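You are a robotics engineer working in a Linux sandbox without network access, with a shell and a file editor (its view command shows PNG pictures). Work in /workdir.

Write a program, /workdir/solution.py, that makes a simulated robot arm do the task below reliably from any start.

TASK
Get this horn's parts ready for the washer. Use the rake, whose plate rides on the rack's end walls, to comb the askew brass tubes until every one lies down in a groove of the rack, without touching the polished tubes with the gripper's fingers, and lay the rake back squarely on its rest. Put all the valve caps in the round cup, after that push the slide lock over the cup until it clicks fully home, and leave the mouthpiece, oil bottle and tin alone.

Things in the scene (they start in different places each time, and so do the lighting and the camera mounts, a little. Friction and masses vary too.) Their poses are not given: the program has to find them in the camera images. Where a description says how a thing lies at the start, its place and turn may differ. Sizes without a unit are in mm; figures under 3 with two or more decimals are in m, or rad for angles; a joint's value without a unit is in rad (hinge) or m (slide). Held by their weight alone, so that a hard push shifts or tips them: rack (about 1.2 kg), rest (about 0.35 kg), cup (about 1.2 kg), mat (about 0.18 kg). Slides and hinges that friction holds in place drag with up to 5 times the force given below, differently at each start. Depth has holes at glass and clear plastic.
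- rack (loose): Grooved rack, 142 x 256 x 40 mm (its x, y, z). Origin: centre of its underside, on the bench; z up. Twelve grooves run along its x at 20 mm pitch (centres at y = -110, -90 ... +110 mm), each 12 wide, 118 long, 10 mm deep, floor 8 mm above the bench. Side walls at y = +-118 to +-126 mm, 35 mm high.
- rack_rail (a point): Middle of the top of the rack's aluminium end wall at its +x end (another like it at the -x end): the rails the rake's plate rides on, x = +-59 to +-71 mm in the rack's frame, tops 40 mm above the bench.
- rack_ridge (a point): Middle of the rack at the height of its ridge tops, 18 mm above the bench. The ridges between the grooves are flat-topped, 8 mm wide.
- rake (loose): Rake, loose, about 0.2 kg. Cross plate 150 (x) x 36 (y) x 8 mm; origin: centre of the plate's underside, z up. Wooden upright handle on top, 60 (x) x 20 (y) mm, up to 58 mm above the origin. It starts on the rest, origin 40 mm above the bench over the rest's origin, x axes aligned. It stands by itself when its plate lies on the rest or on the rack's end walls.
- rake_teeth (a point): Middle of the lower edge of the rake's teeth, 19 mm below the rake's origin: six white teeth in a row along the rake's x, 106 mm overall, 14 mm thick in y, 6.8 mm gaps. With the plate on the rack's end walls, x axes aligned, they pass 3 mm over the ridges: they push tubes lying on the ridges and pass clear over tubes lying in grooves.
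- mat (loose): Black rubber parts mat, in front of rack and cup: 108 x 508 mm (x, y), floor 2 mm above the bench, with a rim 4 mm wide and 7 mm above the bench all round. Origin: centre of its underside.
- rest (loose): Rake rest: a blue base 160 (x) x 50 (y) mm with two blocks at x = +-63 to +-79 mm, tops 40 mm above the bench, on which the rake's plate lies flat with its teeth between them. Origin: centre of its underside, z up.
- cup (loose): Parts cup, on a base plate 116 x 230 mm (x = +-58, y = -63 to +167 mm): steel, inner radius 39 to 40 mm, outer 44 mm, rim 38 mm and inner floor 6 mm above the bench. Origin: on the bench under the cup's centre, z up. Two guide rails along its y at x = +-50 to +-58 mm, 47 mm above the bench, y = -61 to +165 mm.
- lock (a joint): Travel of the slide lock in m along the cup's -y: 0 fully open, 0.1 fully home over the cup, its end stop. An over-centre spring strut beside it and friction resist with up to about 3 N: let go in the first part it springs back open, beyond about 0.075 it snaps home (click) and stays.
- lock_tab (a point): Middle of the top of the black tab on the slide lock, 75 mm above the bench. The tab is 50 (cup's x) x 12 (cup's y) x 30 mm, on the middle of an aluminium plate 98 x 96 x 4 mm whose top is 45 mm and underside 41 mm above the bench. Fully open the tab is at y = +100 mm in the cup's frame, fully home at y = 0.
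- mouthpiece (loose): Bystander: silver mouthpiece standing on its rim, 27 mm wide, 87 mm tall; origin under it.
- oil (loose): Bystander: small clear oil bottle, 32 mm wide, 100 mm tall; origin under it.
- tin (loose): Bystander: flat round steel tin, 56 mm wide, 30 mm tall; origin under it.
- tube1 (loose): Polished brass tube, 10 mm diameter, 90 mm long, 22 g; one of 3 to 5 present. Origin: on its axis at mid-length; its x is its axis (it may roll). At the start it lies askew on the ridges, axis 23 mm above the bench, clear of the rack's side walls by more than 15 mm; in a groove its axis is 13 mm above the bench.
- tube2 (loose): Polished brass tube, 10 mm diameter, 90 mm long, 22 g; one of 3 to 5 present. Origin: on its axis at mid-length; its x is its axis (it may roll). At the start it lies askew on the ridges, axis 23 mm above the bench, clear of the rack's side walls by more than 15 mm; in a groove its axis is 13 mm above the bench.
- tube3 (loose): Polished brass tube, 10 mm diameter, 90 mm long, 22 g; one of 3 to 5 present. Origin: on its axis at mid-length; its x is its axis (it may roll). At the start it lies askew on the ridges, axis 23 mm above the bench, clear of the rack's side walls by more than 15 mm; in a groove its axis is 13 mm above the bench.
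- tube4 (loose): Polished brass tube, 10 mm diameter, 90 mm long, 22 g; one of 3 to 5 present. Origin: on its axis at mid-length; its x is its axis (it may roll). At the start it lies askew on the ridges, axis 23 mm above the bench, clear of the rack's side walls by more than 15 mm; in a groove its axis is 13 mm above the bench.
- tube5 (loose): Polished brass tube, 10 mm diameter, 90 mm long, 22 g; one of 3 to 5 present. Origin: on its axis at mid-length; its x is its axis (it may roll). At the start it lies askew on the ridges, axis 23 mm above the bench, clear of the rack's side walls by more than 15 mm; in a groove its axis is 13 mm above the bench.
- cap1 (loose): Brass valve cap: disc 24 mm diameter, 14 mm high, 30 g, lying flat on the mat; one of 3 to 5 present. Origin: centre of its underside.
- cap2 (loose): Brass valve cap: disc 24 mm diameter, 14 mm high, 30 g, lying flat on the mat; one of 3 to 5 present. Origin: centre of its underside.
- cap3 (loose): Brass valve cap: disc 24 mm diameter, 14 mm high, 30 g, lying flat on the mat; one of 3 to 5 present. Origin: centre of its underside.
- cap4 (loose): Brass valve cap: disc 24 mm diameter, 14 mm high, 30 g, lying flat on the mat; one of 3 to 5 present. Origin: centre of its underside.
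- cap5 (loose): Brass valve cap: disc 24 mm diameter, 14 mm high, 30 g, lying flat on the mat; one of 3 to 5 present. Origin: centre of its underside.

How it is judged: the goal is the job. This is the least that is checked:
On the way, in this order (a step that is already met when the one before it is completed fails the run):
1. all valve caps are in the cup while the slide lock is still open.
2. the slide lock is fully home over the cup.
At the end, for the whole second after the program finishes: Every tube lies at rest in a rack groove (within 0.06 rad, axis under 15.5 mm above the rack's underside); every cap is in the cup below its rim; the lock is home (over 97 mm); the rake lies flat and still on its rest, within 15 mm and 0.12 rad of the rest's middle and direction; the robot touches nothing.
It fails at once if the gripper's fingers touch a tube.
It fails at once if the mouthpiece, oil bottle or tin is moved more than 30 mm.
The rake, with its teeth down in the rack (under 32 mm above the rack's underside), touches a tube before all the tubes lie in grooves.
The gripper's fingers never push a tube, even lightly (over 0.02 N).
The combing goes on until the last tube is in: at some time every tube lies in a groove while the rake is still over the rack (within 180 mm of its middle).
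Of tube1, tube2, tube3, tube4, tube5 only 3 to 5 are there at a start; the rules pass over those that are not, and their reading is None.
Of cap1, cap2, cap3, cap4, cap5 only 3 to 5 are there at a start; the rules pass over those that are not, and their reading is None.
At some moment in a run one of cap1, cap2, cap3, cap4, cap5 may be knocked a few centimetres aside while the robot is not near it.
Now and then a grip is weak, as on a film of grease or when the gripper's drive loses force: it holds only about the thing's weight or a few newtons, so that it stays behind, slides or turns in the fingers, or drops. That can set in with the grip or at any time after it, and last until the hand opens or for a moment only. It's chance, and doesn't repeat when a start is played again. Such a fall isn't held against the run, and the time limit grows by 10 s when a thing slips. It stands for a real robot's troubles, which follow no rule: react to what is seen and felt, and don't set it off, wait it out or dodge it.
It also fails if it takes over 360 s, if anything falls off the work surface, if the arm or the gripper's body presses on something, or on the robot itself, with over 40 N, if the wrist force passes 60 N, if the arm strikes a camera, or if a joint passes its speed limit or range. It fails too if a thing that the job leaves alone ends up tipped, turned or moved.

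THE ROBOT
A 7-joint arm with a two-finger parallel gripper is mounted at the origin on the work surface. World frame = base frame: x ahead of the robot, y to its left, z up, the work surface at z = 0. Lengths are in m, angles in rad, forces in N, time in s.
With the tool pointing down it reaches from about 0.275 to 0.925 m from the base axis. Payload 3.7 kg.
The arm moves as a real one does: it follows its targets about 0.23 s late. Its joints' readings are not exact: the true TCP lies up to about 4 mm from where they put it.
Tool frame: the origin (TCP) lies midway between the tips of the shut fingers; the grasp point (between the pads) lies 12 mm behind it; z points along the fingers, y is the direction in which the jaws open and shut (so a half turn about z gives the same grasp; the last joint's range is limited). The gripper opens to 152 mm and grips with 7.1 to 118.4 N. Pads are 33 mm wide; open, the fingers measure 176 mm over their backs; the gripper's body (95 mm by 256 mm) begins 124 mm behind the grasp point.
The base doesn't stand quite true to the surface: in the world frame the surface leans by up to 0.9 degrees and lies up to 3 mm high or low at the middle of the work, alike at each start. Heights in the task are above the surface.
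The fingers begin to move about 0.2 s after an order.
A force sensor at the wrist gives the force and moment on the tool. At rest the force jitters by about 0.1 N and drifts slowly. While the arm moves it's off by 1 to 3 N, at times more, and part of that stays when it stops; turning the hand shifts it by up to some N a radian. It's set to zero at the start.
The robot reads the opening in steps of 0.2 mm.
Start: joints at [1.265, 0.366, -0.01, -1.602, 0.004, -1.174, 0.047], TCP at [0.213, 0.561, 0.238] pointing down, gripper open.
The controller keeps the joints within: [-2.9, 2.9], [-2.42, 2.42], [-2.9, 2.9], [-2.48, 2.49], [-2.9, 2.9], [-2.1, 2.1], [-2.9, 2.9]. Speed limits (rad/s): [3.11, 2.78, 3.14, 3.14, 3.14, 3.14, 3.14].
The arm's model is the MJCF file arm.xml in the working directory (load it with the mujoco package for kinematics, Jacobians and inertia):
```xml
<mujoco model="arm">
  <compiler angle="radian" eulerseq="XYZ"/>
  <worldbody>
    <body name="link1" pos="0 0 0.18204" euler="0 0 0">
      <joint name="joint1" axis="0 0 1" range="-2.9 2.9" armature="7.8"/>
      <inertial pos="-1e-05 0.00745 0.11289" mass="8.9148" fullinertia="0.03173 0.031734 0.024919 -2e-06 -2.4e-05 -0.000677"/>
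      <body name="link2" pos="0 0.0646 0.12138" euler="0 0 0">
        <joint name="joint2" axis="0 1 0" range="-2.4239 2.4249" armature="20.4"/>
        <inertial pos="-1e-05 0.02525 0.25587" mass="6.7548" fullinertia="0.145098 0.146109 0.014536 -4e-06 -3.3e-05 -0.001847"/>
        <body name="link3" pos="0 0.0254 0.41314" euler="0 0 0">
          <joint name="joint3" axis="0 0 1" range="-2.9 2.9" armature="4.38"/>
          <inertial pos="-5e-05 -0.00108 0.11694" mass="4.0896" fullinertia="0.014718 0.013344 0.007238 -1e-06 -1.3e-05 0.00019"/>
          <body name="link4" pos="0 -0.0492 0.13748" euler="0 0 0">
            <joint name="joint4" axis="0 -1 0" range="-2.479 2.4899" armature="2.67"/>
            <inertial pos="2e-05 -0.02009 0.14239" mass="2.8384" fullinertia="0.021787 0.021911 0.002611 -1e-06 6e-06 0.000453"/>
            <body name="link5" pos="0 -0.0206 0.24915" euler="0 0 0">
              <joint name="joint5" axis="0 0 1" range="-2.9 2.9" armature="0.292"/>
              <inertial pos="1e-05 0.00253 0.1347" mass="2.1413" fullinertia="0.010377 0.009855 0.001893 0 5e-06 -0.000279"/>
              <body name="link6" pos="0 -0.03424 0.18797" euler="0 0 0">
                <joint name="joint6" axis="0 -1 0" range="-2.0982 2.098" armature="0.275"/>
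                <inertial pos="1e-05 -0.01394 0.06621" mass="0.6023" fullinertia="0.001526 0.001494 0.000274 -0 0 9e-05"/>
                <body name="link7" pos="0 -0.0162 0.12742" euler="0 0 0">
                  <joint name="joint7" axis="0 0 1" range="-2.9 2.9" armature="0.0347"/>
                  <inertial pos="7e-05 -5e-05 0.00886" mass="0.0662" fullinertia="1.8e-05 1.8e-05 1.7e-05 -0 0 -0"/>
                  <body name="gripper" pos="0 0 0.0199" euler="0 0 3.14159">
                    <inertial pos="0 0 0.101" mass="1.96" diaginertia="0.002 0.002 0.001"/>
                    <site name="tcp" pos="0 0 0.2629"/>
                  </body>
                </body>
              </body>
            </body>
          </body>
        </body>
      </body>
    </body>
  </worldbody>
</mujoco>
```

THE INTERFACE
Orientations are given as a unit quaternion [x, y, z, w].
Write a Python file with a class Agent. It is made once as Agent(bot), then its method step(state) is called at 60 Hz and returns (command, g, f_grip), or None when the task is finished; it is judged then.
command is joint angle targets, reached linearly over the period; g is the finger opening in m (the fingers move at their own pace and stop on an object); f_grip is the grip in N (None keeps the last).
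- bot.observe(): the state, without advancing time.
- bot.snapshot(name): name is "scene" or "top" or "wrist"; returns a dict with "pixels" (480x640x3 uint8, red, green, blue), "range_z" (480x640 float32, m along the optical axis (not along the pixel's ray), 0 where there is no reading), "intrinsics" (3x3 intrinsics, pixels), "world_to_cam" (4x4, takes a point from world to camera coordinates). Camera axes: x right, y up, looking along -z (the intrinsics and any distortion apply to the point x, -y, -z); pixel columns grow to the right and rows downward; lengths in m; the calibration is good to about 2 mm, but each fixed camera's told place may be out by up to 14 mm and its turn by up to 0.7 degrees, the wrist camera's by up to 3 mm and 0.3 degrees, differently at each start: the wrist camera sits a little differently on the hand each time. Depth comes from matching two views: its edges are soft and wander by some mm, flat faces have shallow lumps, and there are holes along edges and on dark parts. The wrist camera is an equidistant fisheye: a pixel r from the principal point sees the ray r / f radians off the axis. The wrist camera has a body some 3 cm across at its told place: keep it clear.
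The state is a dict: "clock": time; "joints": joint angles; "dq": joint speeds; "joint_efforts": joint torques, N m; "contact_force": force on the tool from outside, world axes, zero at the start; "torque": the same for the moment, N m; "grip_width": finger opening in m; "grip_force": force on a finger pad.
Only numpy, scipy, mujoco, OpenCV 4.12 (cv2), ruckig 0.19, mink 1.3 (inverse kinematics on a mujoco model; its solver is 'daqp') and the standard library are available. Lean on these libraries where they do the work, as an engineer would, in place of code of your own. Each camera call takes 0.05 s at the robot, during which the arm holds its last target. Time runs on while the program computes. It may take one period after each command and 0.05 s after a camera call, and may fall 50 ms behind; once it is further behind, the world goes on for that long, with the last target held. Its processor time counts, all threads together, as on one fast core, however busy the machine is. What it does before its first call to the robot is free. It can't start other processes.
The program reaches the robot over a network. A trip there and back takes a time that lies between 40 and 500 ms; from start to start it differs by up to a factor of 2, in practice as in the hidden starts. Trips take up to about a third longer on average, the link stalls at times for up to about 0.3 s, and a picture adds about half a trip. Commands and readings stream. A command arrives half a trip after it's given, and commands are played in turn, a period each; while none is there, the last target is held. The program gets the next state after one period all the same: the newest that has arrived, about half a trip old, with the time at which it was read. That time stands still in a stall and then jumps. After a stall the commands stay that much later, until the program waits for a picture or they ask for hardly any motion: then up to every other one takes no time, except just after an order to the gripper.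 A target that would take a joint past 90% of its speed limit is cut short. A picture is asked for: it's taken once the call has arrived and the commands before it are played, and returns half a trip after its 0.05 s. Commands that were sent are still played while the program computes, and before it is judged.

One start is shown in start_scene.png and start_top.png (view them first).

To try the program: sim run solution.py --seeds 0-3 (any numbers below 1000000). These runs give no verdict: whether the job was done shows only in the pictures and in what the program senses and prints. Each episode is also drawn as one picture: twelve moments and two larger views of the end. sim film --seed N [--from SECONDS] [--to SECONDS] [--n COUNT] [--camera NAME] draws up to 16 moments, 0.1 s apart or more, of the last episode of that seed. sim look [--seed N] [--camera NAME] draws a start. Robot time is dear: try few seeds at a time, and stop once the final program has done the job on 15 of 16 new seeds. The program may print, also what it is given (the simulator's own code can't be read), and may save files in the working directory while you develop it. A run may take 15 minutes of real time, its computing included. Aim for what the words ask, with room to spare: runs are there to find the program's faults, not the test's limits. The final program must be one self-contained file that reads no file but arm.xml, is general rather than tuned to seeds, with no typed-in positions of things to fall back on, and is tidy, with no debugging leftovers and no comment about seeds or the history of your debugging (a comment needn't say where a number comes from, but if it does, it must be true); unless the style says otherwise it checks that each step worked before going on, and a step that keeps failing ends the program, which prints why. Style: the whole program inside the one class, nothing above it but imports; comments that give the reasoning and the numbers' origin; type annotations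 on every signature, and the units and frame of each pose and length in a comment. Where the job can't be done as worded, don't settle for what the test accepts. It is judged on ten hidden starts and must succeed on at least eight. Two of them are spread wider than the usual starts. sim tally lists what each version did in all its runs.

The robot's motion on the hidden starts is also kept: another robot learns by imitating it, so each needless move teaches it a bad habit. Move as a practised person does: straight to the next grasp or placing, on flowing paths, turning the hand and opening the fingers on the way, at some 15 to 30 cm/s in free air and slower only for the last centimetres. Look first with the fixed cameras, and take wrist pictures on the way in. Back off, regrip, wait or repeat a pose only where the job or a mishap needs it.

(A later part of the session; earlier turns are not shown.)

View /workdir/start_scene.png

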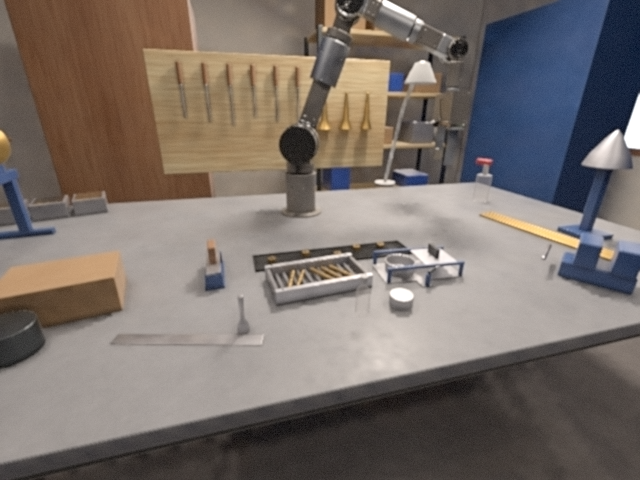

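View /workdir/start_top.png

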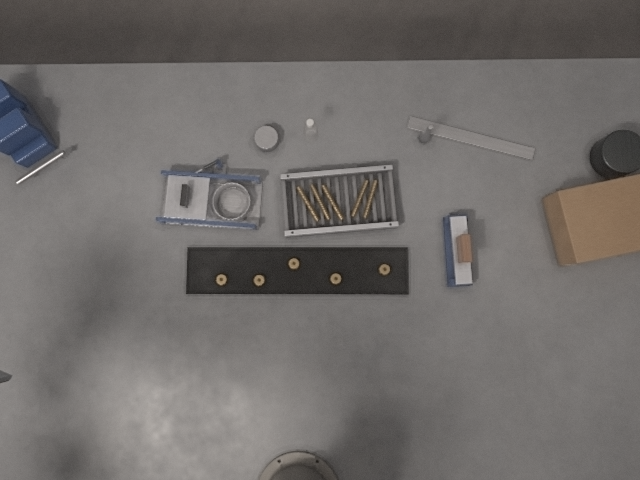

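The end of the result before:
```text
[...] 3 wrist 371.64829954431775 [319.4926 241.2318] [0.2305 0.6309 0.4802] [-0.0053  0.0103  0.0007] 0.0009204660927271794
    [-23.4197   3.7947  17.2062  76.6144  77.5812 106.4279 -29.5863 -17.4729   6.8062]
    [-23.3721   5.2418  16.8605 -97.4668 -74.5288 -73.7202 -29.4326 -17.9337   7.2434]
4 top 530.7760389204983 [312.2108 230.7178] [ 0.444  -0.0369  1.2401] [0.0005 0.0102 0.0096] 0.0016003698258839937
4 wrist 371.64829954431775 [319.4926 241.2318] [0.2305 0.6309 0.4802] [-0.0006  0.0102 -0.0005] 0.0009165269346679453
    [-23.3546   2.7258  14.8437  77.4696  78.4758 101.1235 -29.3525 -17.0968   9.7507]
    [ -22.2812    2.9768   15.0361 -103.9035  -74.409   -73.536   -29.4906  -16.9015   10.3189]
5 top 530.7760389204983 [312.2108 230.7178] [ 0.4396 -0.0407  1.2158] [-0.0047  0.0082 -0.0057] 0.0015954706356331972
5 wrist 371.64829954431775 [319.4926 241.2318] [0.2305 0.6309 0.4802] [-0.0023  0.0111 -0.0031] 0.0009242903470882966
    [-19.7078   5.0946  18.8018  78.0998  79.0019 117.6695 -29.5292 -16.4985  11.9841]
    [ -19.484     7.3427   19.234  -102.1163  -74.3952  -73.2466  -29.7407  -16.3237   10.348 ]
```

```bash
cd /workdir; cat > base.py <<'E'
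import numpy as np, cv2, mujoco, mink, ruckig, pickle, os
DT=1/60
def rot(a): return np.array([[np.cos(a),-np.sin(a)],[np.sin(a),np.cos(a)]])
def cloud(t,fish):
    K=t['intrinsics'];T=np.linalg.inv(t['world_to_cam']);z=t['range_z']
    v,u=np.mgrid[:480,:640]
    a,b=(u-K[0,2])/K[0,0],(v-K[1,2])/K[1,1]
    if fish:
        r=np.hypot(a,b)+1e-9;s=np.tan(r)/r;a,b=a*s,b*s
    return np.stack([a*z,-b*z,-z],-1)@T[:3,:3].T+T[:3,3], z>0
SH={'rack':[(-71,71,-126,126,14),(-71,71,118,126,35),(-71,71,-126,-118,35),(59,71,-128,128,40),(-71,-59,-128,128,40)],
'rake':[(-80,80,-25,25,8),(-75,75,-18,18,48),(-30,30,-10,10,98)],
'cup':[(-58,58,-63,167,4),(50,58,-61,165,47),(-58,-50,-61,165,47),(-49,49,52,148,45),(-25,25,94,106,75)]}
def tmpl(n,a,res=4):
    R={'rack':160,'rake':100,'cup':180}[n]//res
    g=np.arange(-2*R,2*R+1)*res/2;X,Y=np.meshgrid(g,g,indexing='ij');c,s=np.cos(a),np.sin(a)
    x,y=c*X+s*Y,-s*X+c*Y;H=np.zeros(X.shape,np.float32)
    for x0,x1,y0,y1,h in SH[n]: H[(x>=x0)&(x<=x1)&(y>=y0)&(y<=y1)]=h
    if n=='cup': H[abs(np.hypot(x,y)-41.5)<2.5]=38
    return cv2.GaussianBlur(H,(0,0),2.5)[::2,::2].copy()
def coarse(t):
    P,ok=cloud(t,False);Q=P[ok&(abs(P[...,2])<.04)][::7]
    A=np.c_[Q[:,:2],np.ones(len(Q))];k=np.ones(len(Q),bool)
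    for tol in(.02,.008,.004,.003):
        c=np.linalg.lstsq(A[k],Q[k,2],rcond=None)[0];k=abs(A@c-Q[:,2])<tol
    Q=P[ok];h=(Q[:,2]-Q[:,:2]@c[:2]-c[2])*1000
    ij=np.rint((Q[:,:2]-[.1,-.7])/.004).astype(int);k=(ij>=0).all(1)&(ij[:,0]<225)&(ij[:,1]<350)
    f=ij[k,0]*350+ij[k,1]
    S=np.bincount(f,np.clip(h[k],0,120),225*350).reshape(225,350);N=np.bincount(f,None,225*350).reshape(225,350)
    H=np.float32(cv2.GaussianBlur(S/np.maximum(N,1),(0,0),1.0))
    r={}
    for n in SH:
        best=[]
        for a in np.arange(-1.5,1.6,.05):
            T=tmpl(n,a);M=cv2.matchTemplate(H,T,cv2.TM_CCOEFF_NORMED);_,mx,_,l=cv2.minMaxLoc(M)
            best.append((mx,.1+.004*(l[1]+T.shape[0]//2),-.7+.004*(l[0]+T.shape[0]//2),a))
        r[n]=np.array(max(best))
    return r,H
class Base:
    def __init__(s,bot):
        s.bot=bot;s.m=mujoco.MjModel.from_xml_path('arm.xml');s.cf=mink.Configuration(s.m);s.d=mujoco.MjData(s.m)
        s.ft=mink.FrameTask('tcp','site',1.,.5,lm_damping=0);s.pt=mink.PostureTask(s.m,np.array([0,0,3e-3,0,0,0,0]));s.pt.set_target(np.zeros(7))
        s.g=.152;s.f=40.;s.gen=None;s.log=[];s.pics={}
    def fk(s,q):
        s.d.qpos[:]=q;mujoco.mj_kinematics(s.m,s.d);R=s.d.site_xmat[0].reshape(3,3)
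        return np.r_[s.d.site_xpos[0],np.arctan2(R[1,0],R[0,0])]
    def ik(s,p):
        c,n=np.cos(p[3]),np.sin(p[3])
        s.ft.set_target(mink.SE3.from_rotation_and_translation(mink.SO3.from_matrix(np.array([[c,n,0],[n,-c,0],[0,0,-1.]])),p[:3]))
        for _ in range(2): s.cf.integrate_inplace(mink.solve_ik(s.cf,[s.ft,s.pt],1.,'daqp',damping=1e-6),1.)
        s.p=np.array(p)
    def move(s,p,v=.25):
        p0=s.p.copy();d=np.array(p)-p0;T=max(np.linalg.norm(d[:3])/v*1.5,abs(d[3])*1.5,.3);n=int(T*60)
        for i in range(1,n+1):
            u=i/n;s.ik(p0+d*(u**3*(10-15*u+6*u*u)));yield
    def wait(s,t):
        for _ in range(int(t*60)):yield
    def snap(s,k,n='wrist'):
        t=s.bot.snapshot(n);t['st']=s.bot.observe();t['p']=s.p.copy();s.pics[k]=t;return t
    def step(s,st):
        s.st=st
        if s.gen is None:
            s.cf.update(st['joints']);s.p=s.fk(st['joints']);s.gen=s.run()
        try: next(s.gen)
        except StopIteration:
            k=len(os.listdir('data'));pickle.dump((s.pics,np.array(s.log)),open(f'data/r{k}.pkl','wb'));print('saved',k);return None
        s.log.append(np.r_[st['clock'],s.p,s.fk(st['joints']),st['contact_force'],st['torque'],s.g,st['grip_width'],st['grip_force']])
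        return s.cf.q.copy(),s.g,s.f
E
cat > p2.py <<'E'
from base import *
import time
np.set_printoptions(precision=3,suppress=True)
for k in range(6):
    t=time.time();r,H=coarse(pickle.load(open(f'data/s{k}.pkl','rb'))['top']);print(r,time.time()-t)
E
python p2.py
cat base.py > e1.py; cat >> e1.py <<'E'
class Agent(Base):
    def run(s):
        r,H=coarse(s.snap('top','top'));print(r);s.pics['r']=r
        _,x,y,a=r['cup']
        yield from s.move([x-.01,y,.13,a]);s.snap('cup_mov');yield from s.wait(.6);s.snap('cup')
        s.g=.05
        yield from s.move([x-.15,y-.1,.10,0]);yield from s.wait(.6);s.snap('mat')
        s.g=0.
        _,x,y,a=r['rack']
        yield from s.move([x-.02,y,.16,a]);s.snap('rack_mov');yield from s.wait(1);s.snap('rack')
        s.g=.06
        _,x,y,a=r['rake']
        yield from s.move([x-.01,y,.16,a]);s.snap('rake_mov');yield from s.wait(1);s.snap('rake')
        s.snap('scene','scene');s.snap('top2','top')
E
sim run e1.py --seeds 0-1
```

```text
{'rack': array([ 0.954,  0.616,  0.   , -0.15 ]), 'rake': array([ 0.975,  0.536, -0.3  , -0.05 ]), 'cup': array([ 0.904,  0.624,  0.244, -0.1  ])} 0.3814072608947754
{'rack': array([0.949, 0.556, 0.044, 0.1  ]), 'rake': array([ 0.988,  0.388, -0.236, -0.15 ]), 'cup': array([ 0.892,  0.552,  0.288, -0.05 ])} 0.3094491958618164
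{'rack': array([ 0.93 ,  0.6  ,  0.012, -0.1  ]), 'rake': array([ 0.983,  0.608, -0.264, -0.25 ]), 'cup': array([ 0.917,  0.592,  0.272, -0.05 ])} 0.37195539474487305
{'rack': array([ 0.776,  0.62 , -0.056,  0.   ]), 'rake': array([ 0.971,  0.484, -0.428, -0.25 ]), 'cup': array([0.896, 0.632, 0.208, 0.1  ])} 0.3795511722564697
{'rack': array([ 0.872,  0.616, -0.1  , -0.1  ]), 'rake': array([ 0.974,  0.504, -0.348, -0.25 ]), 'cup': array([0.904, 0.624, 0.164, 0.   ])} 0.34264564514160156
{'rack': array([ 0.798,  0.644, -0.044, -0.05 ]), 'rake': array([ 0.983,  0.436, -0.352, -0.3  ]), 'cup': array([0.877, 0.64 , 0.208, 0.05 ])} 0.3055610656738281
seed 0: ran (15.12 s, 0.21 s of it while the program computed)
  peaks (forces smoothed over 0.04 s; joint_speed as a share of its limit): {'wrist_N': 2.26, 'joint_speed': 0.23}
  printed:
    {'rack': array([ 9.53723431e-01,  6.16000000e-01,  1.11022302e-16, -1.50000000e-01]), 'rake': array([ 0.97517556,  0.536     , -0.3       , -0.05      ]), 'cup': array([ 0.90358222,  0.624     ,  0.244     , -0.1       ])}
    saved 7
seed 1: ran (16.07 s, 0.3 s of it while the program computed)
  peaks (forces smoothed over 0.04 s; joint_speed as a share of its limit): {'wrist_N': 2.63, 'joint_speed': 0.22}
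  printed:
    {'rack': array([0.94942605, 0.556     , 0.044     , 0.1       ]), 'rake': array([ 0.98818487,  0.388     , -0.236     , -0.15      ]), 'cup': array([ 0.89212406,  0.552     ,  0.288     , -0.05      ])}
    saved 6
seed 0 drawn, picture: /workdir/pics/film_8_0.png
seed 1 drawn, picture: /workdir/pics/film_8_1.png
2 run
```

```bash
cd /workdir; cat > v2.py <<'E'
from base import *
pics,L=pickle.load(open('data/r7.pkl','rb'))
def dep(z,a,b): 
    return cv2.applyColorMap(np.uint8(np.clip((z-a)/(b-a),0,1)*255),cv2.COLORMAP_TURBO)
rows=[]
for k in ['cup','mat','rack','rake']:
    t=pics[k];P,ok=cloud(t,True);h=dep(P[...,2],-.005,.06);h[~ok]=0
    rows.append(np.hstack([t['pixels'][:,:,::-1],h,pics.get(k+'_mov',t)['pixels'][:,:,::-1]])[:350])
cv2.imwrite('pics/a.png',np.vstack(rows))
np.set_printoptions(precision=4,suppress=True,linewidth=200)
print(L[::12])
E
python v2.py
```

View /workdir/pics/a.png

View /workdir/pics/film_8_0.png

```text
[[ 0.      0.2132  0.5603  0.2378  1.2071  0.2132  0.5603  0.2378  1.2071  0.      0.      0.     -0.0045 -0.0029 -0.0067  0.152   0.1525  0.    ]
 [ 0.6333  0.2144  0.5593  0.2374  1.2032  0.2132  0.5603  0.2378  1.2071 -0.0328 -0.0123 -0.0794 -0.0168  0.024   0.0075  0.152   0.1525  0.    ]
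 [ 0.8333  0.221   0.5542  0.2357  1.1818  0.2125  0.5608  0.2377  1.2077 -0.1125 -0.1751  0.431  -0.0001 -0.0525  0.0058  0.152   0.1523  0.    ]
 [ 1.0333  0.2358  0.5425  0.2317  1.1335  0.2127  0.5601  0.2365  1.2035 -0.3904  0.9267  0.5813  0.0646  0.0697  0.0089  0.152   0.152   0.    ]
 [ 1.2417  0.26    0.5234  0.2252  1.0547  0.2206  0.5542  0.2346  1.1811 -1.0994  0.8583 -0.059   0.0482  0.0502  0.0034  0.152   0.152   0.    ]
 [ 1.4333  0.2931  0.4972  0.2163  0.9464  0.2347  0.5435  0.2319  1.1366 -0.3027 -0.2191 -0.1252  0.0454  0.0677 -0.0074  0.152   0.152   0.    ]
 [ 1.6417  0.3338  0.4651  0.2053  0.8137  0.2591  0.5245  0.2255  1.0577  0.3086  0.6013  1.7131  0.0424  0.0205 -0.0075  0.152   0.152   0.    ]
 [ 1.8417  0.3796  0.429   0.193   0.6643  0.2914  0.4992  0.217   0.953   0.0263  0.3354 -0.3575  0.0254  0.0293  0.0088  0.152   0.152   0.    ]
 [ 2.0417  0.4277  0.3911  0.1801  0.5077  0.3312  0.4683  0.2074  0.824   1.4323  0.5696 -0.6996 -0.0014  0.004  -0.0082  0.152   0.152   0.    ]
 [ 2.2417  0.4748  0.3539  0.1674  0.3541  0.3767  0.4338  0.2004  0.6776  1.0139 -0.9502  0.9727 -0.0123 -0.0003  0.0057  0.152   0.152   0.    ]
 [ 2.4333  0.5179  0.3198  0.1558  0.2134  0.4219  0.3977  0.1886  0.5295  1.6916  0.342  -0.9961 -0.0007 -0.0431 -0.0057  0.152   0.152   0.    ]
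 [ 2.6417  0.5545  0.291   0.146   0.0942  0.4658  0.3548  0.1718  0.3701  0.8251 -1.1638 -0.7004 -0.0787 -0.0211 -0.0325  0.152   0.152   0.    ]
 [ 2.8333  0.5825  0.2688  0.1385  0.0027  0.5071  0.3222  0.1608  0.2344  1.7527  0.0471 -0.3793 -0.0707 -0.0673  0.0049  0.152   0.152   0.    ]
 [ 3.0417  0.6012  0.2541  0.1334 -0.0582  0.5455  0.2915  0.1504  0.108   1.3593 -1.2243  1.0684 -0.0457 -0.0948 -0.0107  0.152   0.152   0.    ]
 [ 3.2417  0.6109  0.2464  0.1308 -0.09    0.5766  0.2702  0.1422  0.0143  2.231  -2.0078  0.3832 -0.0924 -0.101  -0.0267  0.152   0.152   0.    ]
 [ 3.4417  0.6139  0.2441  0.13   -0.0996  0.5986  0.2565  0.1346 -0.0486  1.4189 -1.6422  0.3882 -0.1107 -0.0865 -0.0219  0.152   0.152   0.    ]
 [ 3.9667  0.614   0.244   0.13   -0.1     0.6137  0.2447  0.1303 -0.0985  1.0111 -1.4045 -0.2193 -0.0819 -0.0468 -0.0117  0.152   0.152   0.    ]
 [ 4.1667  0.614   0.244   0.13   -0.1     0.6139  0.2443  0.1302 -0.0995  0.96   -1.259  -0.0886 -0.0488 -0.053  -0.0191  0.152   0.152   0.    ]
 [ 4.3583  0.614   0.244   0.13   -0.1     0.614   0.2441  0.1301 -0.0999  1.2128 -1.1343 -0.3292 -0.0691 -0.042  -0.0176  0.152   0.152   0.    ]
 [ 4.8917  0.6129  0.2432  0.1298 -0.0992  0.614   0.244   0.13   -0.1001  1.1983 -1.2186 -0.3533 -0.0539 -0.0364 -0.014   0.05    0.152   0.    ]
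 [ 5.075   0.5929  0.2289  0.1255 -0.0849  0.614   0.244   0.13   -0.1001  1.2038 -1.3299 -0.2303 -0.0421 -0.0522 -0.0062  0.05    0.152   0.    ]
 [ 5.2917  0.5482  0.197   0.1159 -0.053   0.6134  0.2434  0.1296 -0.1006  2.9587 -0.9002  2.3457  0.0282 -0.2175 -0.0328  0.05    0.138   0.    ]
 [ 5.4917  0.5012  0.1634  0.1058 -0.0194  0.5923  0.228   0.1205 -0.0848  2.108  -1.4541  0.5481  0.0334 -0.1847 -0.0034  0.05    0.094   0.    ]
 [ 5.6917  0.4765  0.1458  0.1005 -0.0018  0.5527  0.1992  0.1134 -0.0562  2.1856 -0.873   1.6074 -0.0246 -0.0879 -0.0202  0.05    0.0536  0.    ]
 [ 5.8833  0.474   0.144   0.1     0.      0.5106  0.1689  0.1057 -0.0273  0.5823 -3.2652  1.2088 -0.1307  0.0287 -0.031   0.05    0.0501  0.    ]
 [ 6.0833  0.474   0.144   0.1     0.      0.4834  0.1497  0.1006 -0.009   0.2838 -1.2044 -0.8112 -0.1336  0.05   -0.0115  0.05    0.0499  0.    ]
 [ 6.2917  0.474   0.144   0.1     0.      0.476   0.1448  0.0995 -0.0017  0.8841 -1.6895 -0.0902 -0.0607 -0.0417 -0.0259  0.05    0.0499  0.    ]
 [ 6.8167  0.4742  0.1438  0.1001 -0.0002  0.4742  0.1438  0.1     0.0006  1.3564 -0.9633 -0.2282 -0.0674 -0.0632 -0.0071  0.      0.0499  0.    ]
 [ 7.0083  0.4837  0.1326  0.1048 -0.0119  0.4742  0.1437  0.1     0.0006  1.2469 -1.0517 -0.0193 -0.0478 -0.0401 -0.0255  0.      0.0499  0.    ]
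 [ 7.2083  0.5115  0.0997  0.1185 -0.0462  0.4745  0.1428  0.1     0.0002  1.1075 -0.7354 -0.1621 -0.0329 -0.0464 -0.0323  0.      0.0423  0.    ]
 [ 7.4167  0.5493  0.0551  0.1371 -0.0926  0.4816  0.1311  0.1042 -0.0098 -1.1895 -0.0698 -0.6607  0.0297  0.1264 -0.003   0.      0.0032  0.    ]
 [ 7.6083  0.581   0.0177  0.1526 -0.1316  0.5099  0.1038  0.121  -0.0404  0.4135 -0.5417 -0.7524  0.0186  0.0085 -0.0204  0.      0.0005  0.    ]
 [ 7.8167  0.595   0.0012  0.1595 -0.1488  0.5467  0.0609  0.1394 -0.0867  1.873  -0.6651 -0.3316 -0.1079 -0.0466 -0.022   0.      0.0005  0.    ]
 [ 8.3333  0.596   0.      0.16   -0.15    0.5945  0.0018  0.1604 -0.1476  1.4955 -2.5865  0.4645 -0.103  -0.0785 -0.0202  0.      0.0005  0.    ]
 [ 8.5417  0.596   0.      0.16   -0.15    0.5957  0.0011  0.1602 -0.1474  1.415  -1.3631  0.0099 -0.0532 -0.0475 -0.0345  0.      0.0005  0.    ]
 [ 8.7417  0.596   0.      0.16   -0.15    0.596   0.0008  0.1601 -0.1477  1.2559 -1.5379 -0.0196 -0.0524 -0.042  -0.0125  0.      0.0005  0.    ]
 [ 8.9417  0.596   0.      0.16   -0.15    0.5961  0.0005  0.16   -0.1482  1.2204 -1.5291 -0.0551 -0.0376 -0.0395 -0.0126  0.      0.0005  0.    ]
 [ 9.1333  0.596   0.      0.16   -0.15    0.5961  0.0003  0.16   -0.1485  1.0467 -1.5628 -0.0226 -0.0695 -0.0378 -0.0145  0.      0.0005  0.    ]
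 [ 9.675   0.5959 -0.0003  0.16   -0.1499  0.5961  0.0008  0.1599 -0.1493  1.0756 -1.6187  0.2364 -0.0297 -0.0373 -0.0177  0.06    0.0005  0.    ]
 [ 9.875   0.594  -0.0087  0.16   -0.1471  0.5961  0.0008  0.1599 -0.1494  1.1034 -1.8202  0.0175 -0.0796 -0.0371 -0.0256  0.06    0.0005  0.    ]
 [10.0833  0.5877 -0.0355  0.16   -0.1382  0.5961  0.0001  0.1599 -0.1484  1.4392 -0.2878  0.085   0.0357 -0.0612 -0.0357  0.06    0.0127  0.    ]
 [10.275   0.577  -0.0814  0.16   -0.1229  0.5959 -0.0087  0.16   -0.1459  0.7559 -1.2451 -0.0517  0.0201 -0.054  -0.0098  0.06    0.0536  0.    ]
 [10.4833  0.5634 -0.1398  0.16   -0.1034  0.5875 -0.0352  0.1571 -0.1369  1.3137 -0.7871 -0.2121  0.0285  0.0134 -0.0299  0.06    0.0599  0.    ]
 [10.6667  0.5493 -0.2     0.16   -0.0833  0.5789 -0.0744  0.1577 -0.1238  2.5848 -1.5693  1.6678  0.0226 -0.0994 -0.0245  0.06    0.0599  0.    ]
 [10.8833  0.5374 -0.2511  0.16   -0.0663  0.5653 -0.1345  0.1579 -0.1045  2.0261 -1.8124  0.7545 -0.0425 -0.1389 -0.0204  0.06    0.0599  0.    ]
 [11.075   0.5296 -0.2846  0.16   -0.0551  0.5491 -0.1901  0.1579 -0.0873  1.4815 -1.7257 -1.5094 -0.1266 -0.0894 -0.0062  0.06    0.0599  0.    ]
 [11.275   0.5263 -0.2986  0.16   -0.0505  0.538  -0.242   0.1606 -0.0718  0.3709 -2.1152  0.805  -0.1551 -0.0298 -0.0155  0.06    0.0599  0.    ]
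 [11.8083  0.526  -0.3     0.16   -0.05    0.5259 -0.2981  0.16   -0.0515  1.3302 -1.5861 -0.1875 -0.097  -0.0452 -0.0045  0.06    0.0599  0.    ]
 [12.      0.526  -0.3     0.16   -0.05    0.5262 -0.2991  0.16   -0.0497  1.7226 -1.3355 -0.2915 -0.0678 -0.0651 -0.0179  0.06    0.0599  0.    ]
 [12.2083  0.526  -0.3     0.16   -0.05    0.5261 -0.2995  0.16   -0.0498  1.4181 -1.3402 -0.1733 -0.0663 -0.0523 -0.0128  0.06    0.0599  0.    ]
 [12.4     0.526  -0.3     0.16   -0.05    0.5261 -0.2998  0.16   -0.0502  1.1673 -1.0203 -0.1312 -0.0474 -0.0454 -0.0258  0.06    0.0599  0.    ]
 [12.6     0.526  -0.3     0.16   -0.05    0.526  -0.2999  0.16   -0.0504  1.6856 -1.0759 -0.1031 -0.0603 -0.0508 -0.023   0.06    0.0599  0.    ]]
```

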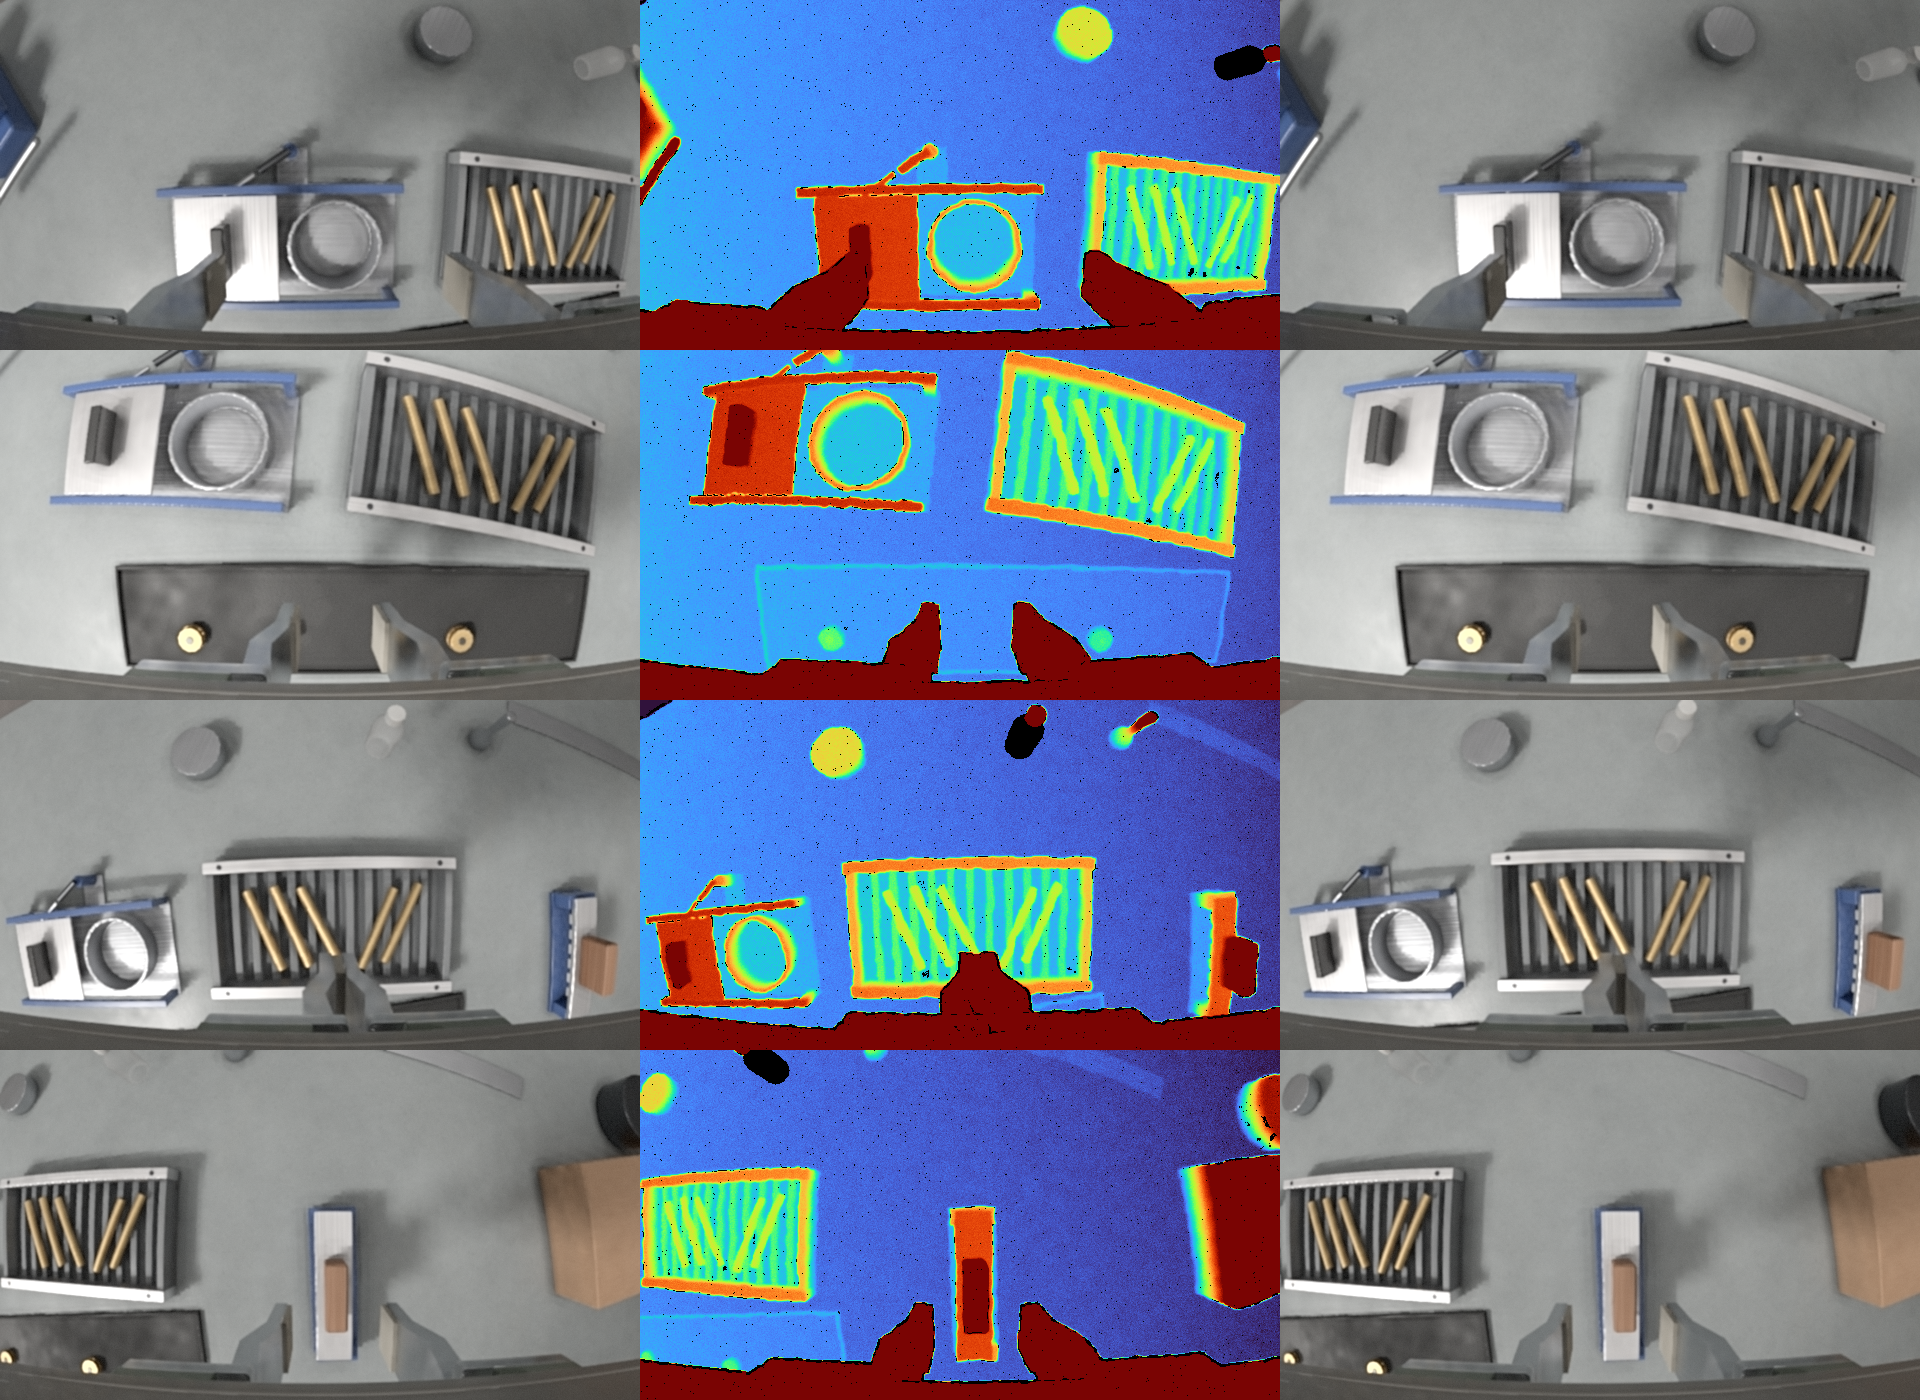

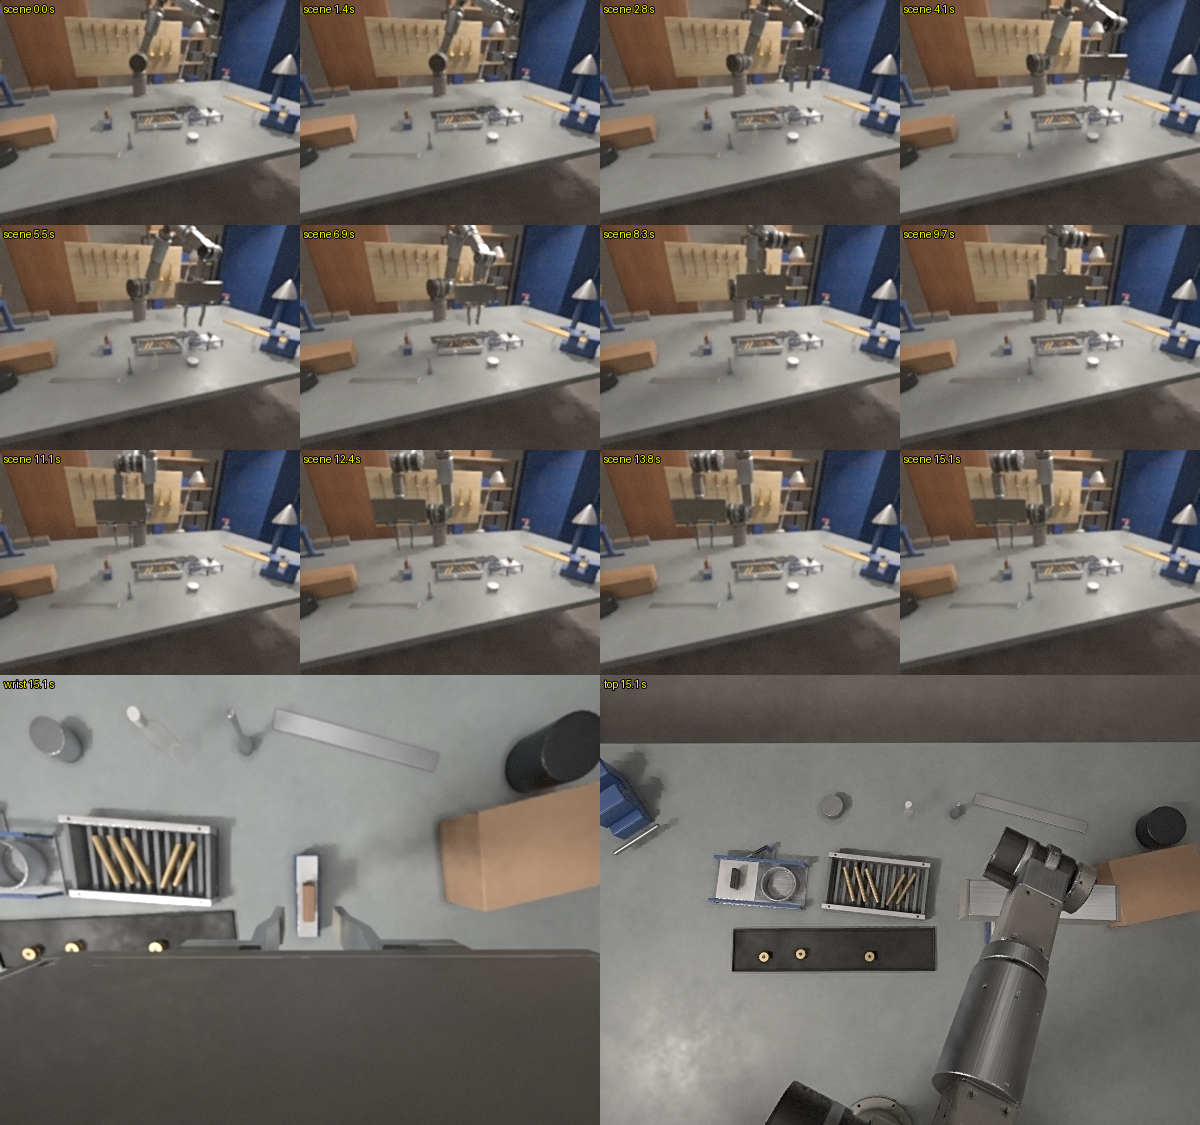

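```bash
cd /workdir; cat > v3.py <<'E'
from base import *
b=Base(None)
rows=[];r2=[]
for f in ['r7','r6']:
  pics,L=pickle.load(open(f'data/{f}.pkl','rb'))
  row=[]
  for k in ['mat','rack','rake']:
    t=pics[k];P,ok=cloud(t,True);p=b.fk(t['st']['joints']);R=b.d.site_xmat[0].reshape(3,3)
    Lc=((P-p[:3])@R*1000)[ok];Lc=Lc[(Lc[:,2]<30)&(Lc[:,2]>-100)&(abs(Lc[:,1])<80)&(abs(Lc[:,0])<50)]
    im=np.full((520,640,3),255,np.uint8)
    for y in range(-80,81,10): cv2.line(im,((y+80)*4,0),((y+80)*4,520),(200,200,200) if y else (0,0,0))
    for z in range(-100,31,10): cv2.line(im,(0,(z+100)*4),(640,(z+100)*4),(200,200,200) if z else (0,0,0))
    col=cv2.applyColorMap(np.uint8(np.clip((Lc[:,0]+25)/50,0,1)*255)[:,None],cv2.COLORMAP_TURBO)[:,0]
    for q,c in zip(Lc,col): cv2.circle(im,(int((q[1]+80)*4),int((q[2]+100)*4)),1,c.tolist(),-1)
    row.append(im)
    if f=='r7': r2.append(cv2.resize(t['pixels'][200:340,230:430,::-1],(640,448),interpolation=cv2.INTER_CUBIC))
  rows.append(np.hstack(row))
cv2.imwrite('pics/a.png',np.vstack(rows+[np.hstack(r2)]))
E
python v3.py
```

View /workdir/pics/a.png

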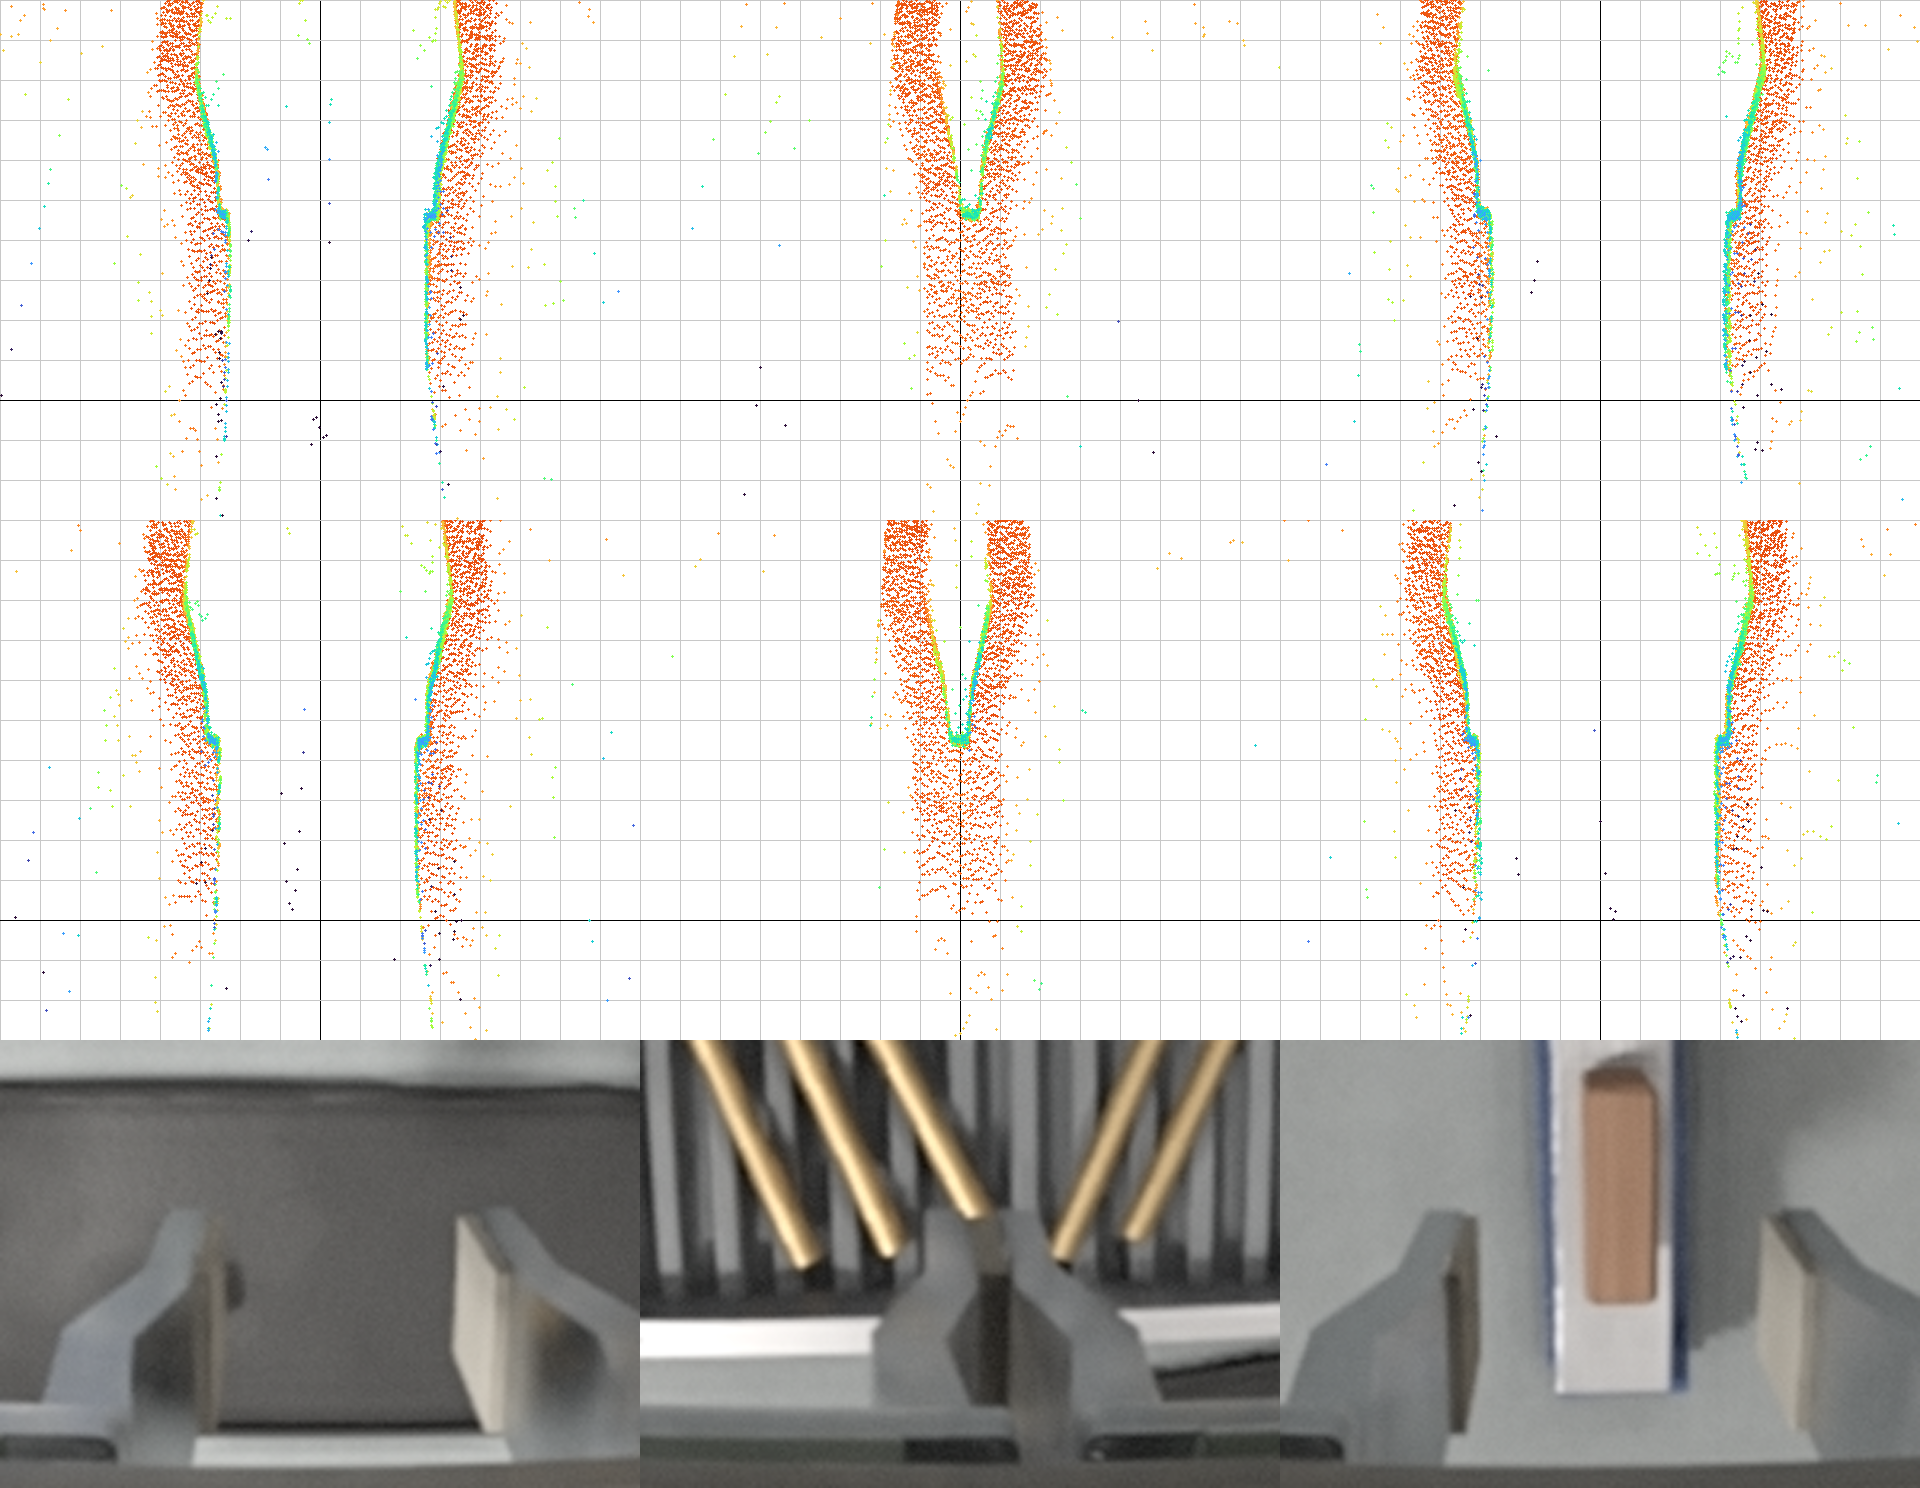

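```bash
cd /workdir; cat > p3.py <<'E'
from base import *
np.set_printoptions(precision=2,suppress=True,linewidth=200)
b=Base(None)
def cal(t,st):
    P,ok=cloud(t,True);p=b.fk(st['joints']);R=b.d.site_xmat[0].reshape(3,3)
    L=((P-p[:3])@R*1000)[ok];w=st['grip_width']*500
    L=L[(L[:,2]<0)&(L[:,2]>-100)&(abs(L[:,0])<30)]
    o=[]
    for sg in(1,-1):
        y=L[:,1]*sg-w
        k=(abs(y)<6)&(abs(L[:,0])<9)&(L[:,2]>-38)&(L[:,2]<-12);yy=np.median(y[k]) if k.any() else np.nan
        y=y-yy
        k=(y>3)&(y<8)&(L[:,2]>-45)&(L[:,2]<-15)&(L[:,0]>8);xx=np.median(L[k,0])
        k=(y>.8)&(y<2.2)&(abs(L[:,0]-xx+14)<9)&(abs(L[:,2]+46)<8);zz=np.median(L[k,2]) if k.any() else np.nan
        o.append([xx,yy*sg,zz,k.sum()])
    Q=P[ok&(abs(P[...,2])<.04)][::7]
    A=np.c_[Q[:,:2]-p[:2],np.ones(len(Q))];ok=np.ones(len(Q),bool)
    for tol in(.02,.008,.004,.002,.002):
        c=np.linalg.lstsq(A[ok],Q[ok,2],rcond=None)[0];ok=abs(A@c-Q[:,2])<tol
    return np.array(o).T.ravel(),c*1000,p[:2]
for k in range(6):
    d=pickle.load(open(f'data/s{k}.pkl','rb'));print(k,*cal(d['wrist'],d['st']))
for f in ['r7','r6']:
  pics,L=pickle.load(open(f'data/{f}.pkl','rb'))
  for k in ['cup_mov','cup','mat','rack_mov','rack','rake_mov','rake']: print(f,k,*cal(pics[k],pics[k]['st']))
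E
python p3.py 2>/dev/null
```

```text
0 [ 15.81  15.29   1.54   2.64 -46.04 -46.84  83.    85.  ] [-6.9  11.32  9.97] [0.21 0.56]
1 [ 15.78  15.28  -0.75  -0.63 -45.05 -45.6   72.    94.  ] [-4.19  9.98  7.12] [0.21 0.56]
2 [ 17.84  17.2    1.2    1.61 -43.29 -42.88 126.    97.  ] [-4.17  9.59  4.75] [0.21 0.56]
3 [ 17.11  16.49   1.09   1.91 -45.78 -46.26  72.    71.  ] [-5.39 10.37  8.26] [0.21 0.56]
4 [ 14.45  14.87   1.93   1.99 -43.91 -43.85  79.    69.  ] [-0.66 10.21  5.41] [0.21 0.56]
5 [ 18.61  18.74   2.57   2.22 -42.7  -42.83  75.    71.  ] [-2.41 11.1   3.83] [0.21 0.56]
r7 cup_mov [ 14.75  13.38   0.27   1.3  -46.27 -47.66  70.   101.  ] [-1.95 12.56  5.38] [0.61 0.24]
r7 cup [ 15.79  15.36   1.56   2.59 -46.12 -47.09  79.    94.  ] [-1.79 12.53  5.36] [0.61 0.24]
r7 mat [ 15.44  15.9    1.67   2.29 -46.14 -46.46  88.    74.  ] [-6.28 11.84  5.91] [0.47 0.14]
r7 rack_mov [  9.06   8.49  -2.17  -2.14 -51.54 -45.33  43.    81.  ] [-1.42 11.89  3.85] [0.59 0.  ]
r7 rack [nan nan nan nan nan nan  0.  0.] [-1.46 11.85  3.85] [0.6 0. ]
r7 rake_mov [ 15.57  15.79  -2.48  -2.03 -46.83 -46.66  87.    81.  ] [-3.15 11.04  1.98] [ 0.53 -0.3 ]
r7 rake [ 15.59  15.37   2.14   2.84 -46.19 -46.49  73.    77.  ] [-3.27 11.11  2.  ] [ 0.53 -0.3 ]
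r6 cup_mov [ 13.45  11.06  -2.43  -2.4  -45.67 -47.04  74.   130.  ] [-5.09  9.23  4.13] [0.54 0.29]
r6 cup [ 15.69  15.11  -0.39  -0.55 -45.45 -45.26 100.    80.  ] [-5.06  9.29  4.12] [0.54 0.29]
r6 mat [ 15.46  15.76  -0.9   -0.33 -44.69 -44.97  76.    73.  ] [3.12 5.69 4.72] [0.4  0.19]
r6 rack_mov [  9.41   8.49  -4.28  -4.38    nan -43.97   0.   103.  ] [-3.98  9.41  2.26] [0.53 0.05]
r6 rack [nan nan nan nan nan nan  0.  0.] [-3.77  9.26  2.2 ] [0.54 0.04]
r6 rake_mov [ 17.56  17.33  -5.87  -5.61 -45.04 -45.2   77.    74.  ] [-3.96  9.38  0.9 ] [ 0.38 -0.23]
r6 rake [ 15.32  15.55  -0.73  -0.56 -44.93 -45.19  84.    81.  ] [-3.82  9.31  0.89] [ 0.38 -0.24]
```

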